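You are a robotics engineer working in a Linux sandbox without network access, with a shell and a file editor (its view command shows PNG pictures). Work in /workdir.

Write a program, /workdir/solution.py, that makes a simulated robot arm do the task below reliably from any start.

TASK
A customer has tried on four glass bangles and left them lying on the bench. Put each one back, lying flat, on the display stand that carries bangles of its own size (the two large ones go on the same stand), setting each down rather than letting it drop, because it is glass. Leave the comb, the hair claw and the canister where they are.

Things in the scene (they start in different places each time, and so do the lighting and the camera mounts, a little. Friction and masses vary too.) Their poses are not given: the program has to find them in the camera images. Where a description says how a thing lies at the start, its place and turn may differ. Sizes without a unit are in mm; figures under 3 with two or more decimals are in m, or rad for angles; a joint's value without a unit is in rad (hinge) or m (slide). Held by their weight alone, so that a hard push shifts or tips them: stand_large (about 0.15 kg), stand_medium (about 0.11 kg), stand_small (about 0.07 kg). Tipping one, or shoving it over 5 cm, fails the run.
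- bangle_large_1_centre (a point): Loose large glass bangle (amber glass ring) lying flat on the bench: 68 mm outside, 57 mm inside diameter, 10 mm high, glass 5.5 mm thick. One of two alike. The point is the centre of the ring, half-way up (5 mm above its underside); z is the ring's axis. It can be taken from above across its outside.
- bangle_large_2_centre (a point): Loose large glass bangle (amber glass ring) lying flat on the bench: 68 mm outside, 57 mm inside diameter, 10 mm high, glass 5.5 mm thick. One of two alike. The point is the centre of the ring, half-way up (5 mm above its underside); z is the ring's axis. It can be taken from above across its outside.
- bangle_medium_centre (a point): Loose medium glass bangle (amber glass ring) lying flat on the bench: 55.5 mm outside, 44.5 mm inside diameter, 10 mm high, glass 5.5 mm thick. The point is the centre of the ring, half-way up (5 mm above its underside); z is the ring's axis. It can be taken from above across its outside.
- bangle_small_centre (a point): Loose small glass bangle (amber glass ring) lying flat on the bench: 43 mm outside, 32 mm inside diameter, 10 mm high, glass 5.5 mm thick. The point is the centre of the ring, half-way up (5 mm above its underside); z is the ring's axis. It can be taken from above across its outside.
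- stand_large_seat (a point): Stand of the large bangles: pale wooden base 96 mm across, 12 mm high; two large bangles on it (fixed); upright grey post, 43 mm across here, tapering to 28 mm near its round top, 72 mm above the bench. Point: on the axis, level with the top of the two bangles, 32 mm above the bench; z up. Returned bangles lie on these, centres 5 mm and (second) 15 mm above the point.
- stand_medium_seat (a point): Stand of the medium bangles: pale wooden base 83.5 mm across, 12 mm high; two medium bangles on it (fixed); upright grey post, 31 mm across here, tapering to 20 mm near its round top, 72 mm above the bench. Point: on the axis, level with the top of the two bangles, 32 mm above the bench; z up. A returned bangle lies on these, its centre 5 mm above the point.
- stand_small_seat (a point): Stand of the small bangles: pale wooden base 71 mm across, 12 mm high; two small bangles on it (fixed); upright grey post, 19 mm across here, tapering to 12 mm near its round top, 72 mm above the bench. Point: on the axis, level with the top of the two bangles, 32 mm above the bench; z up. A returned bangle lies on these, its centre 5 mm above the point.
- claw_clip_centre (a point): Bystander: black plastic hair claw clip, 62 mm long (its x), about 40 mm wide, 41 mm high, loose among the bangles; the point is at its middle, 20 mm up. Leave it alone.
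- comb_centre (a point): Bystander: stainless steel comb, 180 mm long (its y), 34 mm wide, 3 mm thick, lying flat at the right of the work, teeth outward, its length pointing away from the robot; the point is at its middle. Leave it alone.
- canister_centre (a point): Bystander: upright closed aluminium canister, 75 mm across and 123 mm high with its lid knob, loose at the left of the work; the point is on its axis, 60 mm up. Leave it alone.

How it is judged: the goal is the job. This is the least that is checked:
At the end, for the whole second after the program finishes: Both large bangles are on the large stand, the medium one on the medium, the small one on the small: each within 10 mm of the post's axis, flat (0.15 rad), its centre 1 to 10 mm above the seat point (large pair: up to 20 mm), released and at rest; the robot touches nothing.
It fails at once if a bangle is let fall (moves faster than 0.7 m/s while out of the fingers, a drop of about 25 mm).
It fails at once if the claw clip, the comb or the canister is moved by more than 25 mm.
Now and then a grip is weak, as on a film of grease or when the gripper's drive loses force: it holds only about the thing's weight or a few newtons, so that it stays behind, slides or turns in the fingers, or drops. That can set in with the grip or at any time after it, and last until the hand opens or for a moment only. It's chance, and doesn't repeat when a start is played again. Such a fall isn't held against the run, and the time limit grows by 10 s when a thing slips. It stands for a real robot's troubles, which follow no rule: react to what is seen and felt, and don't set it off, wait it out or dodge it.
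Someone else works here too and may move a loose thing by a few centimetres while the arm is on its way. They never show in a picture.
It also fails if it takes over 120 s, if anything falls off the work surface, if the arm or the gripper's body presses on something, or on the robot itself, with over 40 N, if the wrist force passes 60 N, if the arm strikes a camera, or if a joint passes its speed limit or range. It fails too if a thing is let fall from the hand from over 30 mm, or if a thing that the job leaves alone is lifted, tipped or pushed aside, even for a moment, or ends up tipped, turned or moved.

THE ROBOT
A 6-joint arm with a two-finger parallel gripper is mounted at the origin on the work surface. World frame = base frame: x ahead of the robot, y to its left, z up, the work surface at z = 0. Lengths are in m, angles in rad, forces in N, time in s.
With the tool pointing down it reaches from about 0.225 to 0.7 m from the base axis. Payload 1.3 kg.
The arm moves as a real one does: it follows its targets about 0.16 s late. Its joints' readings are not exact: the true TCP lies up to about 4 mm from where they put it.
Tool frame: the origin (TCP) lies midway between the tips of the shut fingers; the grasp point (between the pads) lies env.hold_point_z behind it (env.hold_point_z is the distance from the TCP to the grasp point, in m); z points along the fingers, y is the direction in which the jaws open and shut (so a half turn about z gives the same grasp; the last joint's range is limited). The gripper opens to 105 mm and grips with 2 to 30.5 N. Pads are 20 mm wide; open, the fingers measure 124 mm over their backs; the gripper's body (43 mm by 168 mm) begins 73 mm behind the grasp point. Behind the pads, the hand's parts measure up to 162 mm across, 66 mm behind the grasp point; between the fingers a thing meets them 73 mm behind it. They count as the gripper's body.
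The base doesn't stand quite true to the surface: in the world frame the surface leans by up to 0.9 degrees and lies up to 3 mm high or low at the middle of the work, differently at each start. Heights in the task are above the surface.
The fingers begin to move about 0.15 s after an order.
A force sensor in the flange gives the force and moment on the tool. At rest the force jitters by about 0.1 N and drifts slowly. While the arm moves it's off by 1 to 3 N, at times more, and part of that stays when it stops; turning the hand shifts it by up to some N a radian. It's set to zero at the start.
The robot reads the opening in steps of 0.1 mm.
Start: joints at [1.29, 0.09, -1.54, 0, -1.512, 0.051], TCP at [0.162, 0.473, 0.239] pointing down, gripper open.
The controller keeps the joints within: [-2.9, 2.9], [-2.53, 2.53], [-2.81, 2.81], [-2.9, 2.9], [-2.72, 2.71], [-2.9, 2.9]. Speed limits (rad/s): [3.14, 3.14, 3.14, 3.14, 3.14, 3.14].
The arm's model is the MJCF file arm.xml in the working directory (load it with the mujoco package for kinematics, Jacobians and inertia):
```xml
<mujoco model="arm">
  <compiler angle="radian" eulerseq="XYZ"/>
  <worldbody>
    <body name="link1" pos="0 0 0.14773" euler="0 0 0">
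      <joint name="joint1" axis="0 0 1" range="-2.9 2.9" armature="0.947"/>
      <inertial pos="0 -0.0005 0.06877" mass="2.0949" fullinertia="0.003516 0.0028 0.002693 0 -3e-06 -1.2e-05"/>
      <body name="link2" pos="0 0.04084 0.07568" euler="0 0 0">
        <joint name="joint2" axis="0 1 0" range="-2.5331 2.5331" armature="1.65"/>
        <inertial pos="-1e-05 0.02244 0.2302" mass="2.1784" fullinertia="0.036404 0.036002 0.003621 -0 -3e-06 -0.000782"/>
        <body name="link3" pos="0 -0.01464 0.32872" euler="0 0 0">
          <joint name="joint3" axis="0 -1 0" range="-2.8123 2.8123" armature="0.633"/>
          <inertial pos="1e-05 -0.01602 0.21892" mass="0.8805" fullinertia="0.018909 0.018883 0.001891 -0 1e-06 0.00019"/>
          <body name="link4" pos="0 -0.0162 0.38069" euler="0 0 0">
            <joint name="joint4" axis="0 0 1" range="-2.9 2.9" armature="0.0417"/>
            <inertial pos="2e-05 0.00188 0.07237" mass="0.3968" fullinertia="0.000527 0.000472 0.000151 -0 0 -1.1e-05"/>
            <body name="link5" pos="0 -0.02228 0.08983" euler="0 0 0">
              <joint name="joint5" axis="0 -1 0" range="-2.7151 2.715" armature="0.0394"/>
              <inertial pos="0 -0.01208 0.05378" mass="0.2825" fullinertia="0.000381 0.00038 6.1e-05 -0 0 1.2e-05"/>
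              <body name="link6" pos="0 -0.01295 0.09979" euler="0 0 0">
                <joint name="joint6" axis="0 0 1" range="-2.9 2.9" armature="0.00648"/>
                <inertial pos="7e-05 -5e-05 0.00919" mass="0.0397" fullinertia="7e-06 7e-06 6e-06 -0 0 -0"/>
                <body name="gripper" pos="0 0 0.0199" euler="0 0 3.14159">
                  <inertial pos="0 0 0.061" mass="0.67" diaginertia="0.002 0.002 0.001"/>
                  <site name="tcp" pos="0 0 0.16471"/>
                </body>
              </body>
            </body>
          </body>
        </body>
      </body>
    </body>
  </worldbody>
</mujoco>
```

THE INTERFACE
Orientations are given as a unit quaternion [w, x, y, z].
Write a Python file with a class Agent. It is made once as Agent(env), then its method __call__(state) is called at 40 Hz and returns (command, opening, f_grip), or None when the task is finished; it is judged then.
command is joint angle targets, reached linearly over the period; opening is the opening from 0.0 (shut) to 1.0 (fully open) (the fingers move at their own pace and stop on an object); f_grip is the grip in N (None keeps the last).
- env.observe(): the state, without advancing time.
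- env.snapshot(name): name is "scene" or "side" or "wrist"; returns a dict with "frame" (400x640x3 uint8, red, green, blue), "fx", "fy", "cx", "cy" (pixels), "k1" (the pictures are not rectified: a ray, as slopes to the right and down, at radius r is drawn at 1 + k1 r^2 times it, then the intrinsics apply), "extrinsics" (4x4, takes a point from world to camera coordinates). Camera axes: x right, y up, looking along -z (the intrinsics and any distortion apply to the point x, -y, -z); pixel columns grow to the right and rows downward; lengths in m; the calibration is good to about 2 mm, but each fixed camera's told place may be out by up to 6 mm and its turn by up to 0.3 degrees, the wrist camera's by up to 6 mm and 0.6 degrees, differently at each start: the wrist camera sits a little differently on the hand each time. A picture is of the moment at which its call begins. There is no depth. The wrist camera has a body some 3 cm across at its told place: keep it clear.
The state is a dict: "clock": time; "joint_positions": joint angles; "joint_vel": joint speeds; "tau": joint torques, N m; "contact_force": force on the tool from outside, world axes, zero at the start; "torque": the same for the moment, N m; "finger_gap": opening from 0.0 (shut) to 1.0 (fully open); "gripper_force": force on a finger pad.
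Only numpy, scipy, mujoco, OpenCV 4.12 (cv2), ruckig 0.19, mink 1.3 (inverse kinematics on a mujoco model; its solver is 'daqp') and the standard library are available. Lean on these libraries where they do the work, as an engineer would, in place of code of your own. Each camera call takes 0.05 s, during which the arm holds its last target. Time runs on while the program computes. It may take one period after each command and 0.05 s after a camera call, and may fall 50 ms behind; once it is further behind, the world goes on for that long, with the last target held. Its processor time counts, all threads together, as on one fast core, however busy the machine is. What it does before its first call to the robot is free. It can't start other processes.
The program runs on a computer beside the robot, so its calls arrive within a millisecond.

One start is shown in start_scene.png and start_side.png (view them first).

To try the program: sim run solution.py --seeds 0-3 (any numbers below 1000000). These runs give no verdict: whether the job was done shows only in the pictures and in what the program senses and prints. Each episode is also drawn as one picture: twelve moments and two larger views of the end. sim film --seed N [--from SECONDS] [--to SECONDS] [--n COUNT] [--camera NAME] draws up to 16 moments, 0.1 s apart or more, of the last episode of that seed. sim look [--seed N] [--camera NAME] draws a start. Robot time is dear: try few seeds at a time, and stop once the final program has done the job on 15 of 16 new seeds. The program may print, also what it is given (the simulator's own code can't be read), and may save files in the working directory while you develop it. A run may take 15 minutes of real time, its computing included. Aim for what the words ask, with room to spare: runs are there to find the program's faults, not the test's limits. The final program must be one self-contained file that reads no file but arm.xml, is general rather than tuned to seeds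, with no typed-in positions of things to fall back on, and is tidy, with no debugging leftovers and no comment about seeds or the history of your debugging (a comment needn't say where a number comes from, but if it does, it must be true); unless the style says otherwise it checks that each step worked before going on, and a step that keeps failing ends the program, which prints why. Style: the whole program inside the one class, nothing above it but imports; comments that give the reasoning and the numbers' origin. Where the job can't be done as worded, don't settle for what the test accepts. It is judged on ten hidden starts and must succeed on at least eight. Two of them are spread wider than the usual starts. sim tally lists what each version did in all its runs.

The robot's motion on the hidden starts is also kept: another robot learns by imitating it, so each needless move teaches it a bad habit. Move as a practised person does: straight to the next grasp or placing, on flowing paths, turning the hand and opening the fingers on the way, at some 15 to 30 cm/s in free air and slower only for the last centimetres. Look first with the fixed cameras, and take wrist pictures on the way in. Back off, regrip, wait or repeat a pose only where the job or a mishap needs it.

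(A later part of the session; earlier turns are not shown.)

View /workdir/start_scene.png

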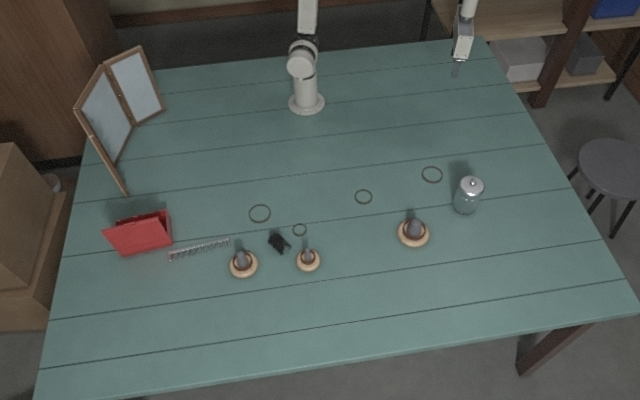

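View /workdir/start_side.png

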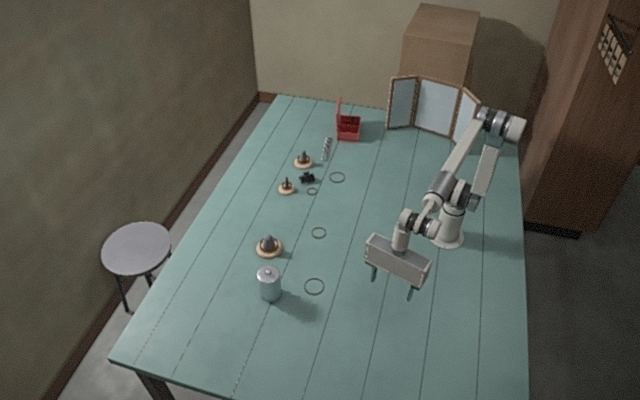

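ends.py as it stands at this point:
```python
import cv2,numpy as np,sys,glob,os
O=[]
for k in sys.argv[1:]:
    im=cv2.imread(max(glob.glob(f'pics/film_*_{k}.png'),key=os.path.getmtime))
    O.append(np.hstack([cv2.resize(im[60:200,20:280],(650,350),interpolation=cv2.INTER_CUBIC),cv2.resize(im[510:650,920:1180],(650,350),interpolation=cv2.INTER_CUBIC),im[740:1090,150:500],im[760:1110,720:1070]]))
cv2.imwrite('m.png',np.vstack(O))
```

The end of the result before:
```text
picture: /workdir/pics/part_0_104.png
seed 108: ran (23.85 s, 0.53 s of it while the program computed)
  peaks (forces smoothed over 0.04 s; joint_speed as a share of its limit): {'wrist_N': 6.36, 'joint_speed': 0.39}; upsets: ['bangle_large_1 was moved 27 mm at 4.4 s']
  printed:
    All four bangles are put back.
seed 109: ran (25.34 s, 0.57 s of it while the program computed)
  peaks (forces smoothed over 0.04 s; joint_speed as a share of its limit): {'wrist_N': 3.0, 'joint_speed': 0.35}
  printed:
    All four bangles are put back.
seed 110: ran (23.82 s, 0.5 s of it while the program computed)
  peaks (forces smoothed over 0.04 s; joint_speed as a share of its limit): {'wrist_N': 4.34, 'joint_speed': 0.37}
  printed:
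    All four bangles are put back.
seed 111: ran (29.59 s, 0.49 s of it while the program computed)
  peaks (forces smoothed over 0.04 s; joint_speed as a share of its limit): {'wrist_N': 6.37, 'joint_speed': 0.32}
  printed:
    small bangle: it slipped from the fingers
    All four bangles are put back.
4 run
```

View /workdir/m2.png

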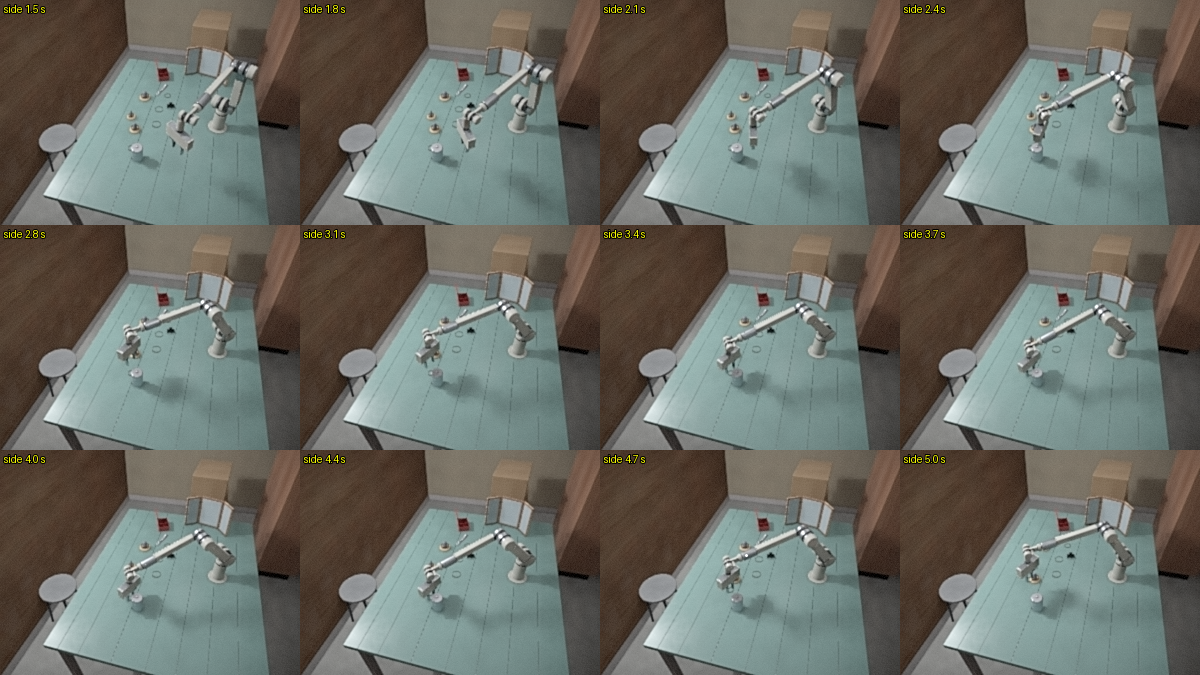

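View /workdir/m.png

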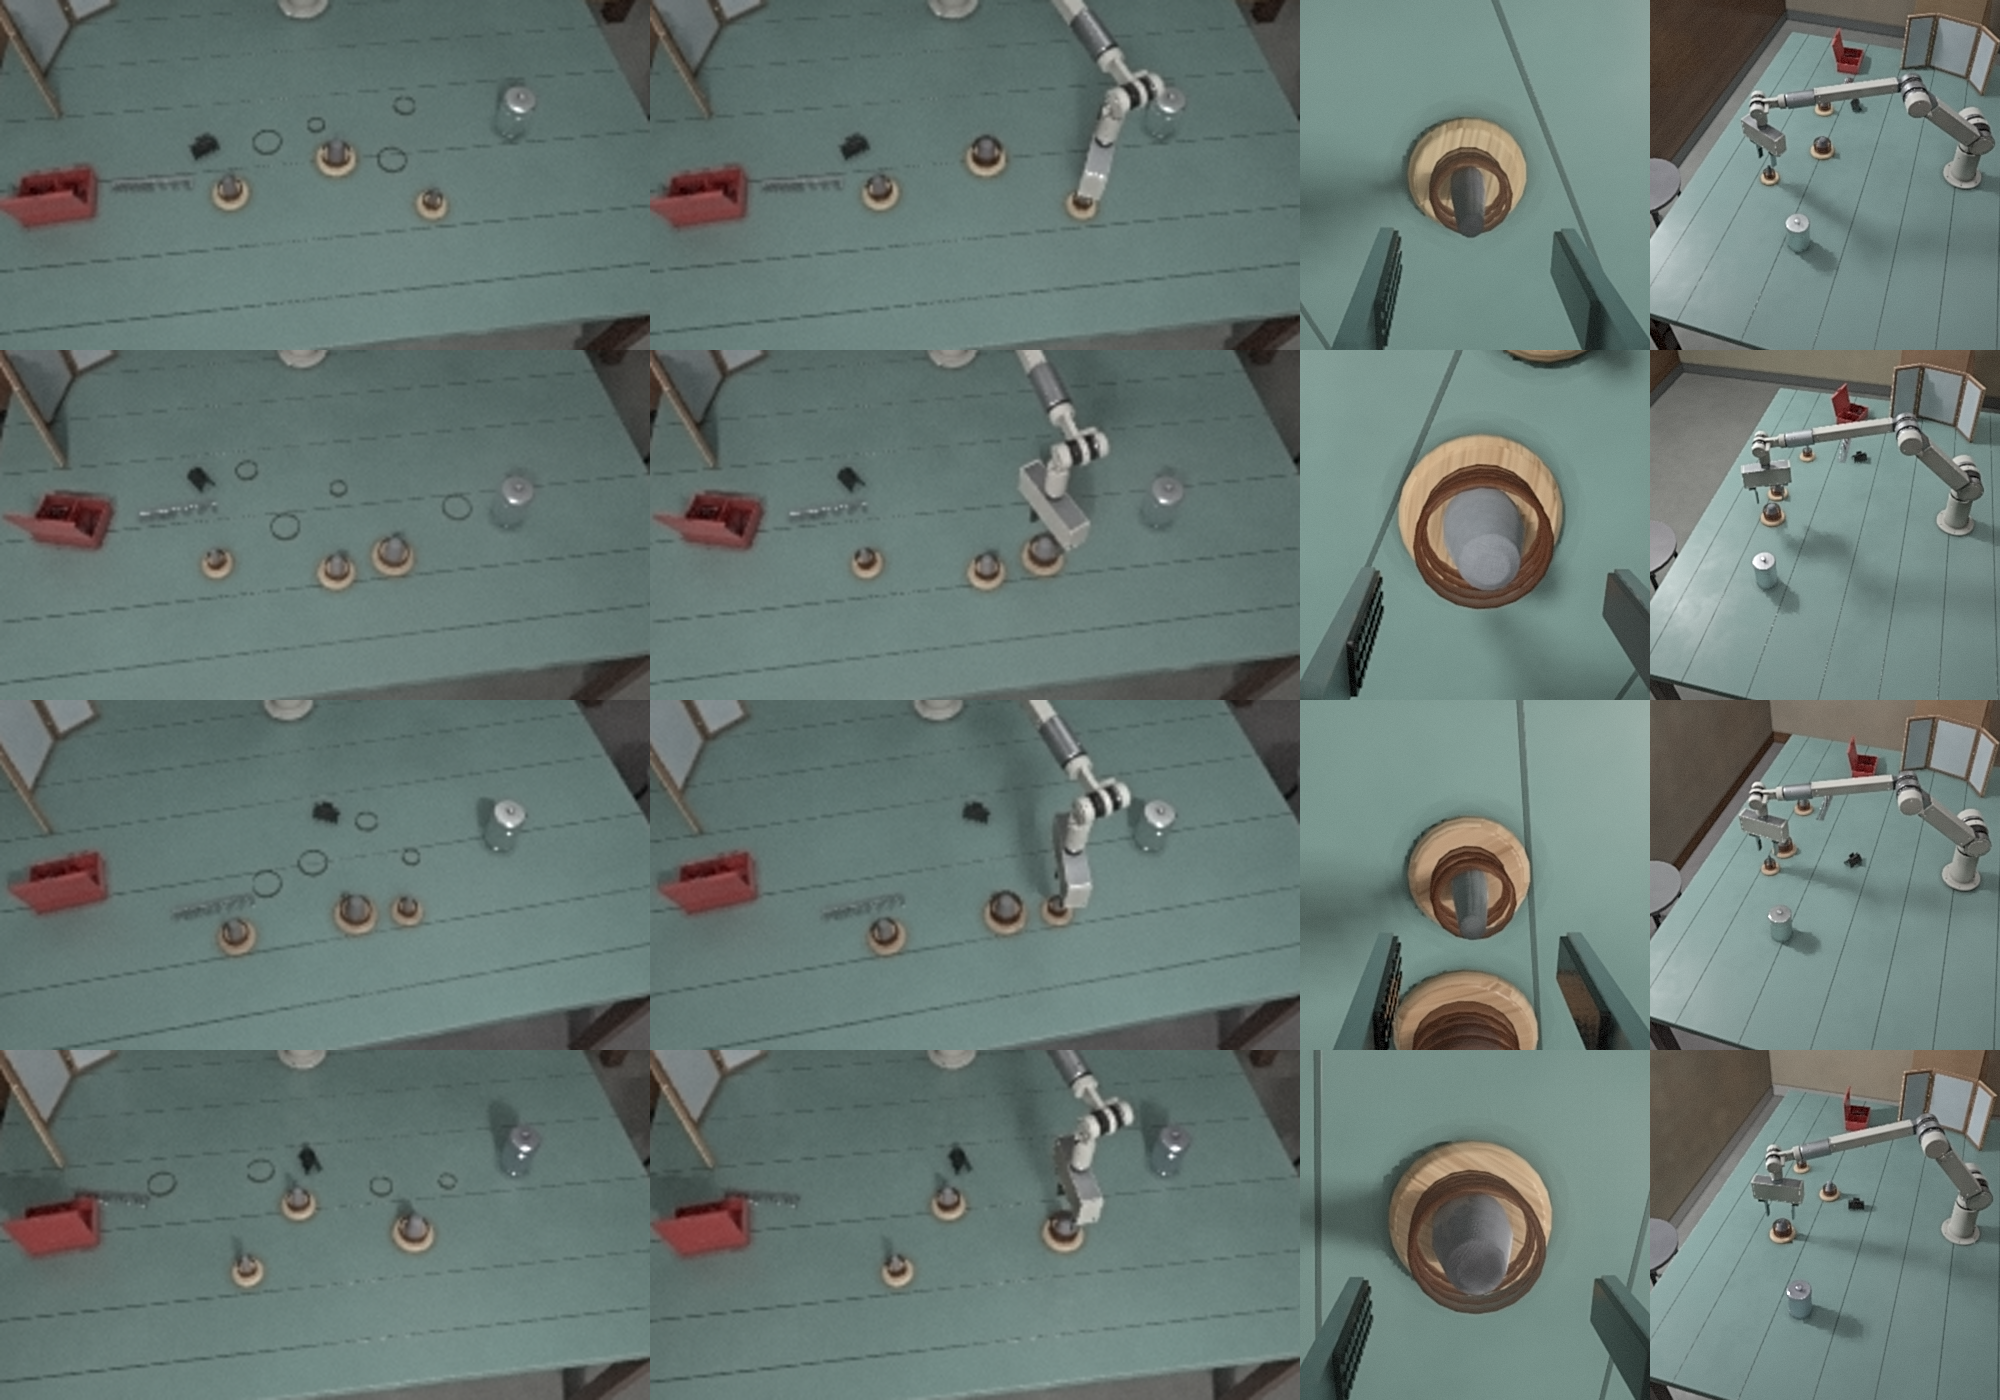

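```bash
cd /workdir; sim run solution.py --seeds 112-115 | grep -v drawn; python ends.py 112 113 114 115; sim tally; sed -n 330,800p solution.py | awk 'length>120' ; wc -l solution.py; grep -n "seed\|debug\|open(" solution.py
```

View /workdir/m.png

```text
seed 112: ran (28.4 s, 0.42 s of it while the program computed)
  peaks (forces smoothed over 0.04 s; joint_speed as a share of its limit): {'wrist_N': 7.65, 'joint_speed': 0.46}
  printed:
    small bangle: it slipped from the fingers
    All four bangles are put back.
seed 113: ran (26.96 s, 0.36 s of it while the program computed)
  peaks (forces smoothed over 0.04 s; joint_speed as a share of its limit): {'wrist_N': 4.84, 'joint_speed': 0.35}
  printed:
    medium bangle: it slipped from the fingers
    All four bangles are put back.
seed 114: ran (24.48 s, 0.51 s of it while the program computed)
  peaks (forces smoothed over 0.04 s; joint_speed as a share of its limit): {'wrist_N': 4.4, 'joint_speed': 0.34}
  printed:
    All four bangles are put back.
seed 115: ran (26.01 s, 0.63 s of it while the program computed)
  peaks (forces smoothed over 0.04 s; joint_speed as a share of its limit): {'wrist_N': 3.98, 'joint_speed': 0.36}
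  printed:
    All four bangles are put back.
4 run
version 1, c0.py: 12 runs, on seeds 0-11; peak wrist force 0 N, highest fall 0 mm, largest shift of a thing to be left alone 0 mm
version 2, c1.py: 1 runs, on seeds 0; peak wrist force 10 N, highest fall 0 mm, largest shift of a thing to be left alone 0 mm
version 3, dev.py: 2 runs, on seeds 0-1; peak wrist force 24 N, highest fall 0 mm, largest shift of a thing to be left alone 0 mm
version 4, dev.py: 4 runs, on seeds 2-5; peak wrist force 5 N, highest fall 0 mm, largest shift of a thing to be left alone 0 mm
version 5, dev.py: 1 runs, on seeds 7; peak wrist force 4 N, highest fall 4 mm, largest shift of a thing to be left alone 0 mm
version 6, solution.py as it stands: 16 runs, on seeds 100-115; peak wrist force 9 N, highest fall 1 mm, largest shift of a thing to be left alone 0 mm
814 solution.py
```

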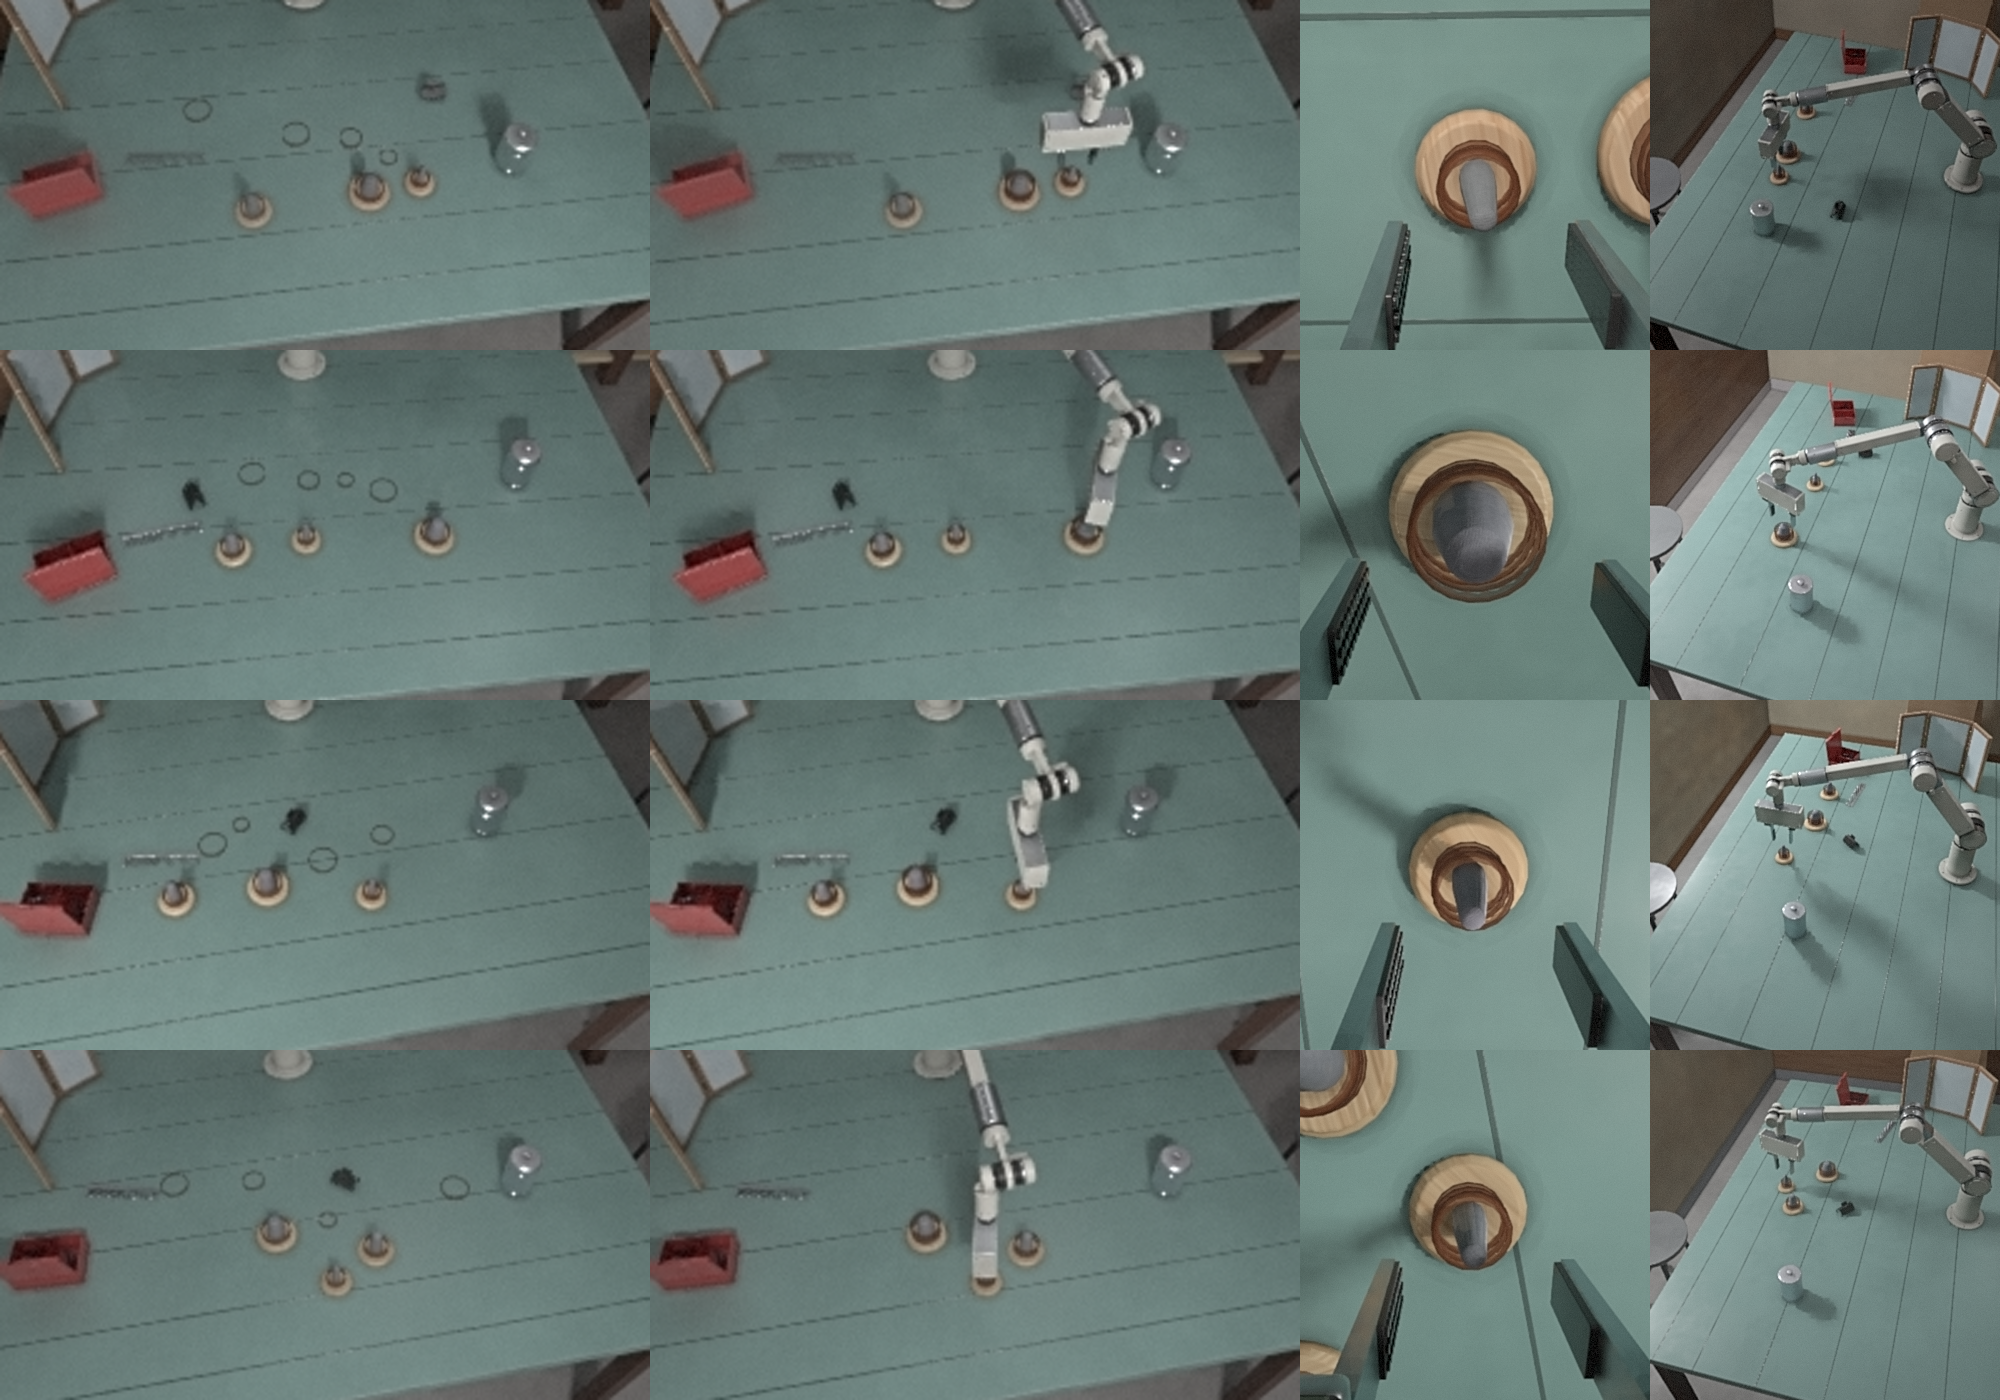

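```bash
cd /workdir; mkdir -p scratch; for f in *.py *.sh *.txt m.png m2.png d; do [ $f = solution.py ] || mv $f scratch/; done; rm -rf __pycache__; ls; sed -n 335,814p solution.py
```

```text
arm.xml
pics
scratch
solution.py
start_scene.png
start_side.png

    def halt(self):
        """Brake to a stop along the present course."""
        for planner in (self.across, self.upward):
            now = planner.now
            velocity, limit = np.array(now.current_velocity), np.array(now.max_acceleration)
            braking = np.max(np.abs(velocity) / limit + limit / np.array(now.max_jerk))
            now.target_position = list(now.current_position + velocity * braking / 2)
            now.target_velocity = [0.0] * len(velocity)
        self.rested = 0.0

    def aim_height(self, height, speed, arrival=0.0):
        now = self.upward.now
        now.target_position, now.max_velocity, now.target_velocity = [height], [speed], [arrival]

    def yield_to_contact(self):
        """The command runs ahead of the arm: take back the part that would only add pressure."""
        now = self.upward.now
        now.current_position = [max(self.pose()[2], self.tool()[2, 3] - 0.0003)]
        now.current_velocity = now.current_acceleration = [0.0]
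        self.aim_height(now.current_position[0], self.CLIMB)

    def head_up(self, height=CRUISE):
        self.aim_height(max(self.bench + height, self.pose()[2]), self.CLIMB)
        self.rested = 0.0

    def rise(self, height=CRUISE):
        self.head_up(height)
        while self.rested < 0.15:
            yield self.step()

    def steer(self, goal, confirmed, gap, obstacles, creep, creep_from, load=0.0, hang=0.0):
        """Aim the planners along an arch that ends straight down on the goal.

        The hand stays above whatever lies under the rest of its path and sinks as the goal nears.
        It goes all the way down only when it is lined up with a goal the wrist camera has confirmed,
        and covers the last creep_from at the speed creep. load is the radius of a held bangle, hang
        how far that reaches below the fingertips.
        """
        pose = self.pose()
        way = goal - pose
        distance = np.linalg.norm(way[:2])
        off = distance + 0.05 * abs(way[3])     # the fingers are some 5 cm from the axis
        if confirmed and off < 0.007:
            if -way[2] > creep_from + 0.0005:
                self.aim_height(goal[2] + creep_from, self.CLIMB, -creep)
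            else:
                self.aim_height(goal[2], creep)
        else:
            along = np.linspace(0, 1, 2 + int(off / 0.02))
            floor = self.floor(pose + along[:, None] * way, gap, load, obstacles) + hang
            hover = goal[2] + (0.02 if confirmed else 0.06) + 1.2 * off
            height = max(floor.max(), min(hover, self.bench + self.CRUISE + hang))
            speed = self.CLIMB
            if height < pose[2] and distance > 0.1:     # spread a long descent over the way
                speed = np.clip(self.SPEED * (pose[2] - height) / (distance - 0.09), 0.02, speed)
            self.aim_height(height, speed)
            # In its first 0.18 s a sideways move covers 5 mm, well within the floor's margin,
            # so it may start that long before the hand is high enough.
            soon = pose[2] + 0.18 * max(self.upward.now.current_velocity[0], 0.0)
            if soon < max(floor[along * off < 0.045].max(), min(height, self.bench + 0.045)) - 0.003:
                return
        if not np.allclose(self.across.now.target_position, goal[[0, 1, 3]], 0, 1e-6):
            share = np.abs(way[:2]).max() / distance if distance > 0.01 else 1.0
            self.across.now.max_velocity = [self.SPEED * share] * 2 + [self.TURN]
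            # A move is planned with gentle braking, which leaves some in reserve for corrections.
            under_way = np.linalg.norm(self.across.now.current_velocity[:2]) > 0.02 and distance < 0.09
            self.across.now.max_acceleration = [0.9 if under_way else 0.6] * 2 + [3.0]
            self.across.now.target_position = list(goal[[0, 1, 3]])

    # ------------------------------------------------------------------ clearance

    def obstacles(self, *ignored):
        """Points (x, y, height over the bench) on everything but the ignored things."""
        angles = np.linspace(0, 2 * np.pi, 32, endpoint=False)
        circle = np.c_[np.cos(angles), np.sin(angles)]
        rims = [(b, b.radius, self.BANGLE_HEIGHT) for b in self.bangles]
        for stand in self.stands.values():
            bangle, base, post = self.SIZES[stand.size]
            pile = self.SEAT_HEIGHT + stand.returned * self.BANGLE_HEIGHT
            rims += [(stand, base, self.BASE_HEIGHT), (stand, bangle, pile), (stand, post, self.POST_HEIGHT)]
        return np.vstack([self.clutter] + [np.c_[thing.at[:2] + radius * circle, np.full(32, height)]
                                           for thing, radius, height in rims
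                                           if not any(thing is other for other in ignored)])

    def clearances(self, poses, gap, load, obstacles):
        """For each part of the hand: its height above the fingertips, and its distance in plan
        from each obstacle point in each pose. The obstacles' heights come with them."""
        near = np.all((obstacles[:, :2] > poses[:, :2].min(0) - 0.13)
                      & (obstacles[:, :2] < poses[:, :2].max(0) + 0.13), axis=1)
        dx, dy = (obstacles[near, :2] - poses[:, None, :2]).transpose(2, 0, 1)
        cos, sin = np.cos(poses[:, 3:]), np.sin(poses[:, 3:])
        x, y = dx * cos + dy * sin, dx * sin - dy * cos
        # Boxes in the tool frame (middle in x, half sizes, underside): fingers, body, wrist camera.
        for middle, half_x, half_y, underside in ((0.0, max(0.011, load), gap / 2 + 0.010, 0.0),
                                                  (0.0, 0.022, 0.084, 0.077),
                                                  (0.060, 0.045, 0.030, 0.120)):
            distance = np.hypot(np.maximum(abs(x - middle) - half_x, 0), np.maximum(abs(y) - half_y, 0))
            yield underside, distance, obstacles[near, 2]

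    def floor(self, poses, gap, load, obstacles):
        """The lowest fingertip height in each pose that clears the obstacles by 12 mm."""
        tops = [np.where(distance < 0.012, heights - underside, 0.0).max(1, initial=0.0)
                for underside, distance, heights in self.clearances(poses, gap, load, obstacles)]
        return self.bench + np.max(tops, axis=0) + 0.012

    def crowding(self, thing, yaws, gap, obstacles):
        """How tight it is for the lowered hand at each yaw: 0 with 25 mm to spare, 1 at a touch."""
        poses = np.array([[*thing.at, yaw] for yaw in yaws])
        tips = self.SEAT_HEIGHT if thing.is_stand else 0.0
        total = 0.0
        for underside, distance, heights in self.clearances(poses, gap, 0.0, obstacles):
            room = distance[:, heights > tips + underside - 0.008].min(1, initial=0.025)
            total = total + (1 - room / 0.025) ** 2
        return total

    def choose_yaw(self, thing, gap, obstacles, planned=None):
        """A round thing can be held any way round: turn the hand only as far as room requires."""
        planned = self.pose()[3] if planned is None else planned
        yaws = planned + np.radians(np.arange(-240, 241, 6))
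        # The last joint takes up the difference between yaw and bearing; its range is 2.9.
        yaws = yaws[abs(yaws - np.arctan2(thing.at[1], thing.at[0])) < 2.5]
        cost = self.crowding(thing, yaws, gap, obstacles) + 0.12 * abs(yaws - planned)
        # A bangle that has come to lean on something is taken across its level diameter.
        if np.linalg.norm(thing.lean) > 0.12:
            cost += 0.5 * np.sin(yaws - np.arctan2(thing.lean[1], thing.lean[0])) ** 2
        return yaws[cost.argmin()]

    # ------------------------------------------------------------------ cameras

    def picture(self, camera):
        """A snapshot with log colours, in which contrasts do not depend on the lighting."""
        shot = SimpleNamespace(**self.env.snapshot(camera))
        shot.log = cv2.GaussianBlur(cv2.LUT(shot.frame, np.log(np.arange(4, 260, dtype=np.float32))),
                                    (3, 3), 0.7 if camera == "wrist" else 0.4)
        return shot

    def fixed_pictures(self):
        return [self.picture("scene"), self.picture("side")]

    def wrist_picture(self):
        """A picture on the move. The call holds the target for two periods; the command gains one
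        before and one after, so that the arm glides through."""
        self.advance()
        yield self.step()
        tool, gap = self.tool(), self.gap()
        shot = self.picture("wrist")
        shot.extrinsics, shot.tool, shot.gap = self.mount_fix @ shot.extrinsics, tool, gap
        self.advance()
        self.next_look = self.state["clock"] + 0.12     # soon again, unless this one is of use
        return shot

    @staticmethod
    def project(shot, points):
        local = points @ shot.extrinsics[:3, :3].T + shot.extrinsics[:3, 3]
        slopes = local[..., :2] * [1, -1] / -local[..., 2:]
        # Far outside the picture the distortion formula would fold back, so it is held there.
        spread = np.minimum((slopes ** 2).sum(-1, keepdims=True), 1.5)
        return slopes * (1 + shot.k1 * spread) * [shot.fx, shot.fy] + [shot.cx, shot.cy]

    @staticmethod
    def sample(image, pixels):
        """Image values at fractional pixels; NaN outside the picture."""
        flat = pixels.reshape(len(pixels), -1, 2).astype(np.float32)
        values = cv2.remap(image, flat, None, cv2.INTER_LINEAR, borderValue=(np.nan,) * 3)
        return values.reshape(pixels.shape[:-1] + image.shape[2:])

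    @staticmethod
    def normals(pixels):
        """Unit normals of pixel curves, pointing to the left of their direction in the picture."""
        along = np.gradient(pixels, axis=-2)
        return along[..., ::-1] * [1, -1] / np.linalg.norm(along, axis=-1, keepdims=True)

    def fit_edges(self, image, outline, start, scale, windows, prior=None):
        """Fit the parameters of outline() to edges where the image falls off to the outline's left.

        Edges are sought across the outline within ever narrower windows (pixels). Returns the
        parameters and, for each outline point, whether it lies on an edge.
        """
        values, leash = np.array(start, float), 25 * np.asarray(scale)
        for window in windows:
            pixels = outline(values)
            normal = self.normals(pixels).reshape(-1, 2)
            offsets = np.arange(-window, window + 0.1, 0.25)
            across = pixels.reshape(-1, 1, 2) + offsets[:, None] * normal[:, None]
            drop = np.nan_to_num(self.sample(image, across - normal[:, None])
                                 - self.sample(image, across + normal[:, None]))
            edges, clear = across[np.arange(len(drop)), drop.argmax(1)], drop.max(1) > 0.08

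            def residuals(trial):
                misfit = ((outline(trial).reshape(-1, 2) - edges) * normal).sum(1) * clear
                return misfit if prior is None else np.r_[misfit, prior(trial)]

            fit = least_squares(residuals, values, x_scale=scale, bounds=(values - leash, values + leash),
                                loss="cauchy", f_scale=max(0.6, window / 5), ftol=1e-3, max_nfev=8)
            values = fit.x
        return values, clear & (abs(fit.fun[:len(clear)]) < 1.2)

    def calibrate_wrist(self):
        """Correct the wrist camera's told pose so that the fingers are where it sees them."""
        shot = self.picture("wrist")
        told = shot.extrinsics @ self.tool()
        share = np.linspace(0, 1, 12)[:, None]
        points = self.FINGER_EDGES[:, :1] * (1 - share) + self.FINGER_EDGES[:, 1:] * share
        spread = np.array([0.0035] * 3 + [0.006] * 3)       # 0.6 of the task's 6 mm and 0.6 degrees
        dark = -shot.log[..., 1]

        def correction(values):
            matrix = np.eye(4)
            matrix[:3, :3], matrix[:3, 3] = Rotation.from_rotvec(values[3:]).as_matrix(), values[:3]
            return matrix

        def outline(values):
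            shot.extrinsics = correction(values) @ told
            return self.project(shot, points)

        # The fingers may be 25 pixels out, so each is first sought as a whole.
        pixels = outline(np.zeros(6))
        normal = self.normals(pixels)
        shifts = np.mgrid[-30:31, -30:31].reshape(2, -1).T
        for finger in (slice(0, 2), slice(2, 6)):
            tried, aside = pixels[finger] + shifts[:, None, None], 1.5 * normal[finger]
            drop = np.nan_to_num(self.sample(dark, tried - aside) - self.sample(dark, tried + aside))
            pixels[finger] += shifts[drop.clip(-0.1, 0.12).sum((1, 2)).argmax()]
        rough = least_squares(lambda v: np.r_[(outline(v) - pixels).ravel() / 3, v / spread],
                              np.zeros(6), x_scale=spread).x
        values, fits = self.fit_edges(dark, outline, rough, spread, (4, 2, 2), lambda v: 0.4 * v / spread)
        if fits.mean() < 0.6:
            raise RuntimeError("the wrist camera does not show the fingertips clearly")
        self.mount_fix = correction(values)
        self.wrist = SimpleNamespace(**{**vars(shot), "extrinsics": self.mount_fix @ told})

    # ------------------------------------------------------------------ finding things

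    def grid(self, middle, half_x, half_y):
        x, y = (np.arange(-half, half, self.CELL) for half in (half_x, half_y))
        return np.stack(np.meshgrid(x, y, indexing="ij"), -1) + middle

    def work_area(self):
        """The bench ahead of the robot, to a little beyond its reach."""
        return self.grid((0.46, 0.0), 0.34, 0.62)

    def top_view(self, shot, grid, height):
        """The picture laid on a level plane, where rims at that height are true circles.

        Returns log brightness and log redness, both zero for the usual bench and for cells outside
        the picture, and a mask of the cells inside it. Measured redness: grey things 0.2, the
        stands' wood 0.35 to 0.5, the red box mostly over 0.6.
        """
        view = self.sample(shot.log, self.project(shot, np.dstack([grid, np.full(grid.shape[:2], height)])))
        visible = np.isfinite(view[..., 1])
        layers = (view[..., 1], view[..., 0] - view[..., 1])
        usual = [np.median(layer[visible][::7]) if visible.any() else 0.0 for layer in layers]
        return *(np.nan_to_num(layer - level) for layer, level in zip(layers, usual)), visible

    def band_mean(self, image, inner, outer):
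        """For each cell, the image's mean between two circles about it."""
        reach = int(outer / self.CELL) + 1
        radius = self.CELL * np.hypot(*np.mgrid[-reach:reach + 1, -reach:reach + 1])
        kernel = (np.minimum(radius - inner, outer - radius) / self.CELL + 0.5).clip(0, 1)
        return cv2.filter2D(np.float32(image), -1, kernel / kernel.sum(), borderType=cv2.BORDER_CONSTANT)

    def rim_score(self, shot, grid, thing):
        """For each cell, how much a circle about it looks like the thing's rim, up to 1."""
        light, red, _ = self.top_view(shot, grid, thing.at[2])
        radius = thing.radius
        if thing.is_stand:      # pale wood inside, bench outside
            coloured = ((red + 0.3 * light.clip(0, None) - 0.15) / 0.2).clip(0, 1)
            wood = coloured * ((light + 0.75) / 0.25).clip(0, 1)
            return (self.band_mean(wood, radius - 0.007, radius - 0.001)
                    - self.band_mean(coloured, radius + 0.001, radius + 0.007))
        # Glass is a thin dark line with clear bench on both sides.
        line = (cv2.morphologyEx(light, cv2.MORPH_BLACKHAT, self.disc(0.018)) / 0.15 - 0.2).clip(0, 1)
        return (self.band_mean(line, radius - 0.003, radius - 0.001)
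                - self.band_mean(line, radius - 0.013, radius - 0.009) / 2
                - self.band_mean(line, radius + 0.005, radius + 0.009) / 2)

    def best_place(self, shots, grid, thing):
        """Where the thing's rim shows best, away from where other things are, and how well."""
        score = np.max([self.rim_score(shot, grid, thing) for shot in shots], axis=0)
        for other in [*self.stands.values(), *self.bangles]:
            if other is not thing and (other.is_stand or not thing.is_stand):
                score[np.linalg.norm(grid - other.at[:2], axis=-1) < other.radius] = 0
        cell = np.unravel_index(score.argmax(), score.shape)
        return np.r_[grid[cell], thing.at[2]], score[cell]

    def new_thing(self, size, is_stand):
        """at is the middle of the rim of a bangle or of a stand's base, lean the slope of its axis.
        held and tilt are a gripped bangle's centre in the tool frame and its turn between the pads.
        identity keeps things of the same size from comparing equal."""
        height = self.BASE_RIM if is_stand else self.BANGLE_HEIGHT / 2
        return SimpleNamespace(identity=object(), size=size, is_stand=is_stand, radius=self.SIZES[size][is_stand],
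                               rim_height=height, at=np.array([0.0, 0.0, height]), lean=np.zeros(2),
                               fallen=False, held=np.zeros(3), tilt=0.0, returned=0)

    def survey(self):
        """Find stands, bangles and clutter with the fixed cameras."""
        scene, side = self.fixed_pictures()
        grid = self.work_area()
        for size in self.SIZES:
            stand = self.new_thing(size, True)
            stand.at, score = self.best_place([scene], grid, stand)
            if score < 0.3:
                raise RuntimeError(f"the {size} stand is not to be seen")
            self.stands[size] = stand
        for size in self.LOOSE:
            bangle = self.new_thing(size, False)
            bangle.at, score = self.best_place([scene], grid, bangle)
            if score < 0.8:
                bangle.at, score = self.best_place([scene, side], grid, bangle)
            if score < 0.6:
                raise RuntimeError(f"a {size} bangle is not to be seen")
            self.bangles.append(bangle)

        # The canister's wall mirrors the bench, but its lid shows as a grey disc in both cameras,
        # in the same place give or take 2 cm.
        lids = []
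        for shot in (scene, side):
            light, red, _ = self.top_view(shot, grid, self.CANISTER_HEIGHT - 0.018)
            grey = (red / 0.15).clip(0, 1) * (red < 0.3) * (light > -0.4)
            lids.append(self.band_mean(grey, 0.0, 0.034) - self.band_mean((red / 0.15).clip(0, 1), 0.044, 0.052))
        lid = lids[0] + 0.5 * cv2.dilate(lids[1], self.disc(0.04))
        canister = np.linalg.norm(grid - grid[np.unravel_index(lid.argmax(), lid.shape)], axis=-1) < 0.042
        light, red, _ = self.top_view(scene, grid, 0.0)
        box = self.broad(red > 0.55, 0.03)
        self.clutter = np.vstack([self.points(grid, canister | box, self.CANISTER_HEIGHT),
                                  self.low_clutter(light, red * ~box, grid)])

    def disc(self, diameter):
        return cv2.getStructuringElement(cv2.MORPH_ELLIPSE, (int(diameter / self.CELL) | 1,) * 2)

    def broad(self, mask, width):
        """The mask without its small holes and without parts narrower than width."""
        mask = cv2.morphologyEx(np.uint8(mask), cv2.MORPH_CLOSE, self.disc(width / 3))
        return cv2.morphologyEx(mask, cv2.MORPH_OPEN, self.disc(width)) > 0

    @staticmethod
    def points(grid, mask, height):
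        places = grid[::2, ::2][mask[::2, ::2]]
        return np.c_[places, np.full(len(places), height)]

    def low_clutter(self, light, red, grid):
        """Whatever is black or less green than the bench around it, and no bangle or stand."""
        # Glare also takes the green from the bench, but gradually: the local median follows it.
        coarse = cv2.medianBlur(np.uint8((red[::4, ::4] * 250 + 100).clip(0, 255)), 15)
        around = (cv2.resize(np.float32(coarse), red.shape[::-1]) - 100) / 250
        mask = (light < -0.8) | (cv2.blur(red, (3, 3)) - around > 0.05)
        for thing in [*self.stands.values(), *self.bangles]:
            # Seen at a slant, a stand's post covers some bench beyond its base.
            margin = 0.018 if thing.is_stand else 0.009
            mask &= np.linalg.norm(grid - thing.at[:2], axis=-1) > thing.radius + margin
        return self.points(grid, self.broad(mask, 0.010), self.CLIP_HEIGHT)

    def update_clutter(self, shot, bangle):
        """Renew the low clutter around the bangle from a wrist picture: things may have been moved."""
        grid = self.grid(bangle.at[:2], 0.08, 0.08)
        shot = SimpleNamespace(**{**vars(shot), "log": shot.log.copy()})
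        shot.log[360:] = np.nan     # the hand is left out: its body down here, then each finger
        for side in (-1, 1):
            corners = itertools.product((-0.013, 0.015), side * (shot.gap / 2 + np.array([-0.004, 0.016])),
                                        (-0.06, 0.003))
            pixels = self.project(shot, np.array(list(corners)) @ shot.tool[:3, :3].T + shot.tool[:3, 3])
            cv2.fillConvexPoly(shot.log, cv2.convexHull(np.int32(pixels)), (np.nan,) * 3)
        light, red, visible = self.top_view(shot, grid, self.bench)
        cells = (self.clutter[:, None, 1::-1] - grid[0, 0, ::-1]) / self.CELL
        renewed = self.sample(np.float32(visible), cells)[:, 0] > 0.9
        keep = ~renewed | (self.clutter[:, 2] > self.CLIP_HEIGHT)
        self.clutter = np.vstack([self.clutter[keep], self.low_clutter(light, red, grid)])

    def find_again(self, bangle, shots):
        """Look for a lost bangle all over the bench."""
        bangle.at[2], bangle.lean = self.bench + bangle.rim_height, np.zeros(2)
        place, score = self.best_place(shots, self.work_area(), bangle)
        if score < 0.6:
            return False
        if not 0.22 < np.linalg.norm(place[:2]) < 0.77:     # the arm, straight, reaches 0.78 at CRUISE
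            raise RuntimeError(f"the {bangle.size} bangle has gone out of reach")
        bangle.at = place
        return True

    # ------------------------------------------------------------------ measuring with the wrist camera

    def rim(self, shot, centre, lean, radius):
        """The outer outline of a bangle or base, clockwise in the picture from the world's x axis.

        Seen at a slant, the outline runs along the upper edge on the far side and the lower edge
        on the near side. Two figures were fitted so that heights agree from near and far: the
        rounded edges lie 3 mm from the middle, and are found 0.4 pixel inside their true place.
        """
        axis = np.r_[lean, 1.0] / np.sqrt(1 + np.dot(lean, lean))
        first = np.array([axis[2], 0.0, -axis[0]]) / np.hypot(axis[2], axis[0])
        angles = -np.linspace(0, 2 * np.pi, 72, endpoint=False)[:, None]
        outward = np.cos(angles) * first + np.sin(angles) * np.cross(axis, first)
        rays = centre + radius * outward - self.eye(shot)
        slant = (rays * outward).sum(1, keepdims=True) / -(rays @ axis)[:, None]
        pixels = self.project(shot, centre + radius * outward + 0.003 * slant / np.hypot(slant, 0.12) * axis)
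        return pixels - 0.4 * self.normals(pixels)

    @staticmethod
    def eye(shot):
        return -shot.extrinsics[:3, 3] @ shot.extrinsics[:3, :3]

    @staticmethod
    def glassiness(shot):
        """Dark and red, so the glass stands out from the bench and from the wood alike."""
        return shot.log[..., 0] - 2 * shot.log[..., 1]

    def worth_a_look(self, thing):
        """Whether a wrist picture is due and would show nearly all of the thing's rim, from near."""
        if self.state["clock"] < self.next_look or np.linalg.norm(self.tool()[:2, 3] - thing.at[:2]) > 0.14:
            return False
        view = SimpleNamespace(**{**vars(self.wrist), "extrinsics": self.wrist.extrinsics @ np.linalg.inv(self.tool())})
        pixels = self.rim(view, thing.at, np.zeros(2), thing.radius)
        # The lowest strip of the picture is left out: the fingers hide much of it.
        return np.all((pixels > 0) & (pixels < [640, 350]), axis=1).mean() > 0.85

    def sight(self, shot, thing):
        """Update a bangle's or stand's place from a wrist picture. False if it is not there."""
        # The window allows for the fixed cameras' error plus a shift of some centimetres.
        place, score = self.best_place([shot], self.grid(thing.at[:2], *[0.075 + thing.radius] * 2), thing)
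        if score < 0.35:
            return False
        image = shot.log[..., 0] - 0.7 * shot.log[..., 1] if thing.is_stand else self.glassiness(shot)
        values, fits = self.fit_edges(image, lambda v: self.rim(shot, v, thing.lean, thing.radius),
                                      place, 0.001, (7, 3))
        lean = thing.lean
        if thing.fallen and fits.mean() < 0.85:
            values, fits = self.fit_edges(image, lambda v: self.rim(shot, v[:3], v[3:], thing.radius),
                                          np.r_[values, lean], [0.001] * 3 + [0.03] * 2, (7, 3, 2))
            values, lean = values[:3], values[3:]
        # The bench's height and lean and the arm's error come to 15 mm at most; a rim of another
        # size would come out 30 mm or more high or low.
        if fits.mean() < 0.45 or abs(values[2] - thing.at[2]) > 0.022:
            return False
        shift = (values - thing.at) * [1, 1, 0]
        if not self.registered and np.linalg.norm(shift) < 0.02:
            # The first sighting shows the error that the fixed camera made in everything.
            self.registered = True
            self.clutter[:, :2] += shift[:2]
            for other in [*self.stands.values(), *self.bangles]:
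                other.at = other.at + shift
        thing.at, thing.lean = values, lean
        self.next_look = self.state["clock"] + 0.28
        if not thing.fallen:
            self.bench = values[2] - thing.rim_height
        return True

    def sight_held(self, shot, bangle):
        """Update how the bangle sits in the fingers: a weak grip lets it slide or turn."""
        def outline(values):
            centre = shot.tool[:3, 3] + shot.tool[:3, :3] @ [values[0], 0.0, values[1]]
            axis = shot.tool[:3, :3] @ [np.sin(values[2]), 0.0, -np.cos(values[2])]
            return self.rim(shot, centre, axis[:2] / axis[2], bangle.radius)

        image = self.glassiness(shot)
        guesses = [(0.0, 0.0), (0.0, -0.3), (0.0, 0.3), (0.007, 0.0), (-0.007, 0.0), (0.0, -0.6), (0.0, 0.6)]
        for (x, tilt), windows in [((bangle.held[0], bangle.tilt), (4, 2))] + [(g, (12, 5, 2)) for g in guesses]:
            values, fits = self.fit_edges(image, outline, [x, bangle.held[2], tilt], [0.001, 0.001, 0.03], windows)
            if fits.mean() > 0.7:
                bangle.held, bangle.tilt = np.array([values[0], 0.0, values[1]]), values[2]
                return

    def on_pile(self, shot, stand):
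        """Whether the pile is one bangle higher than counted so far.

        Only the side away from the camera tells: there the top bangle makes the pile's outline,
        and its apparent size gives its height.
        """
        seat = np.r_[stand.at[:2], self.seat(stand)]
        away = seat - self.eye(shot)
        far = (round(-np.arctan2(away[1], away[0]) / (2 * np.pi) * 72) + np.arange(-21, 22)) % 72
        image, radius = self.glassiness(shot), self.SIZES[stand.size][0]
        # One that slipped onto the pile may lie up to 7 mm off centre, against the post.
        around = np.exp(2j * np.pi * np.arange(8) / 8)
        for offset in np.r_[0, 0.003 * around[::2], 0.006 * around]:
            top, fits = self.fit_edges(image, lambda v: self.rim(shot, v, np.zeros(2), radius)[far],
                                       seat + [offset.real, offset.imag, 0], 0.001, (5, 3, 2))
            if fits.mean() > 0.65 and abs(top[2] - seat[2]) < 0.003 and np.linalg.norm(top[:2] - seat[:2]) < 0.0085:
                return True
        return False
```

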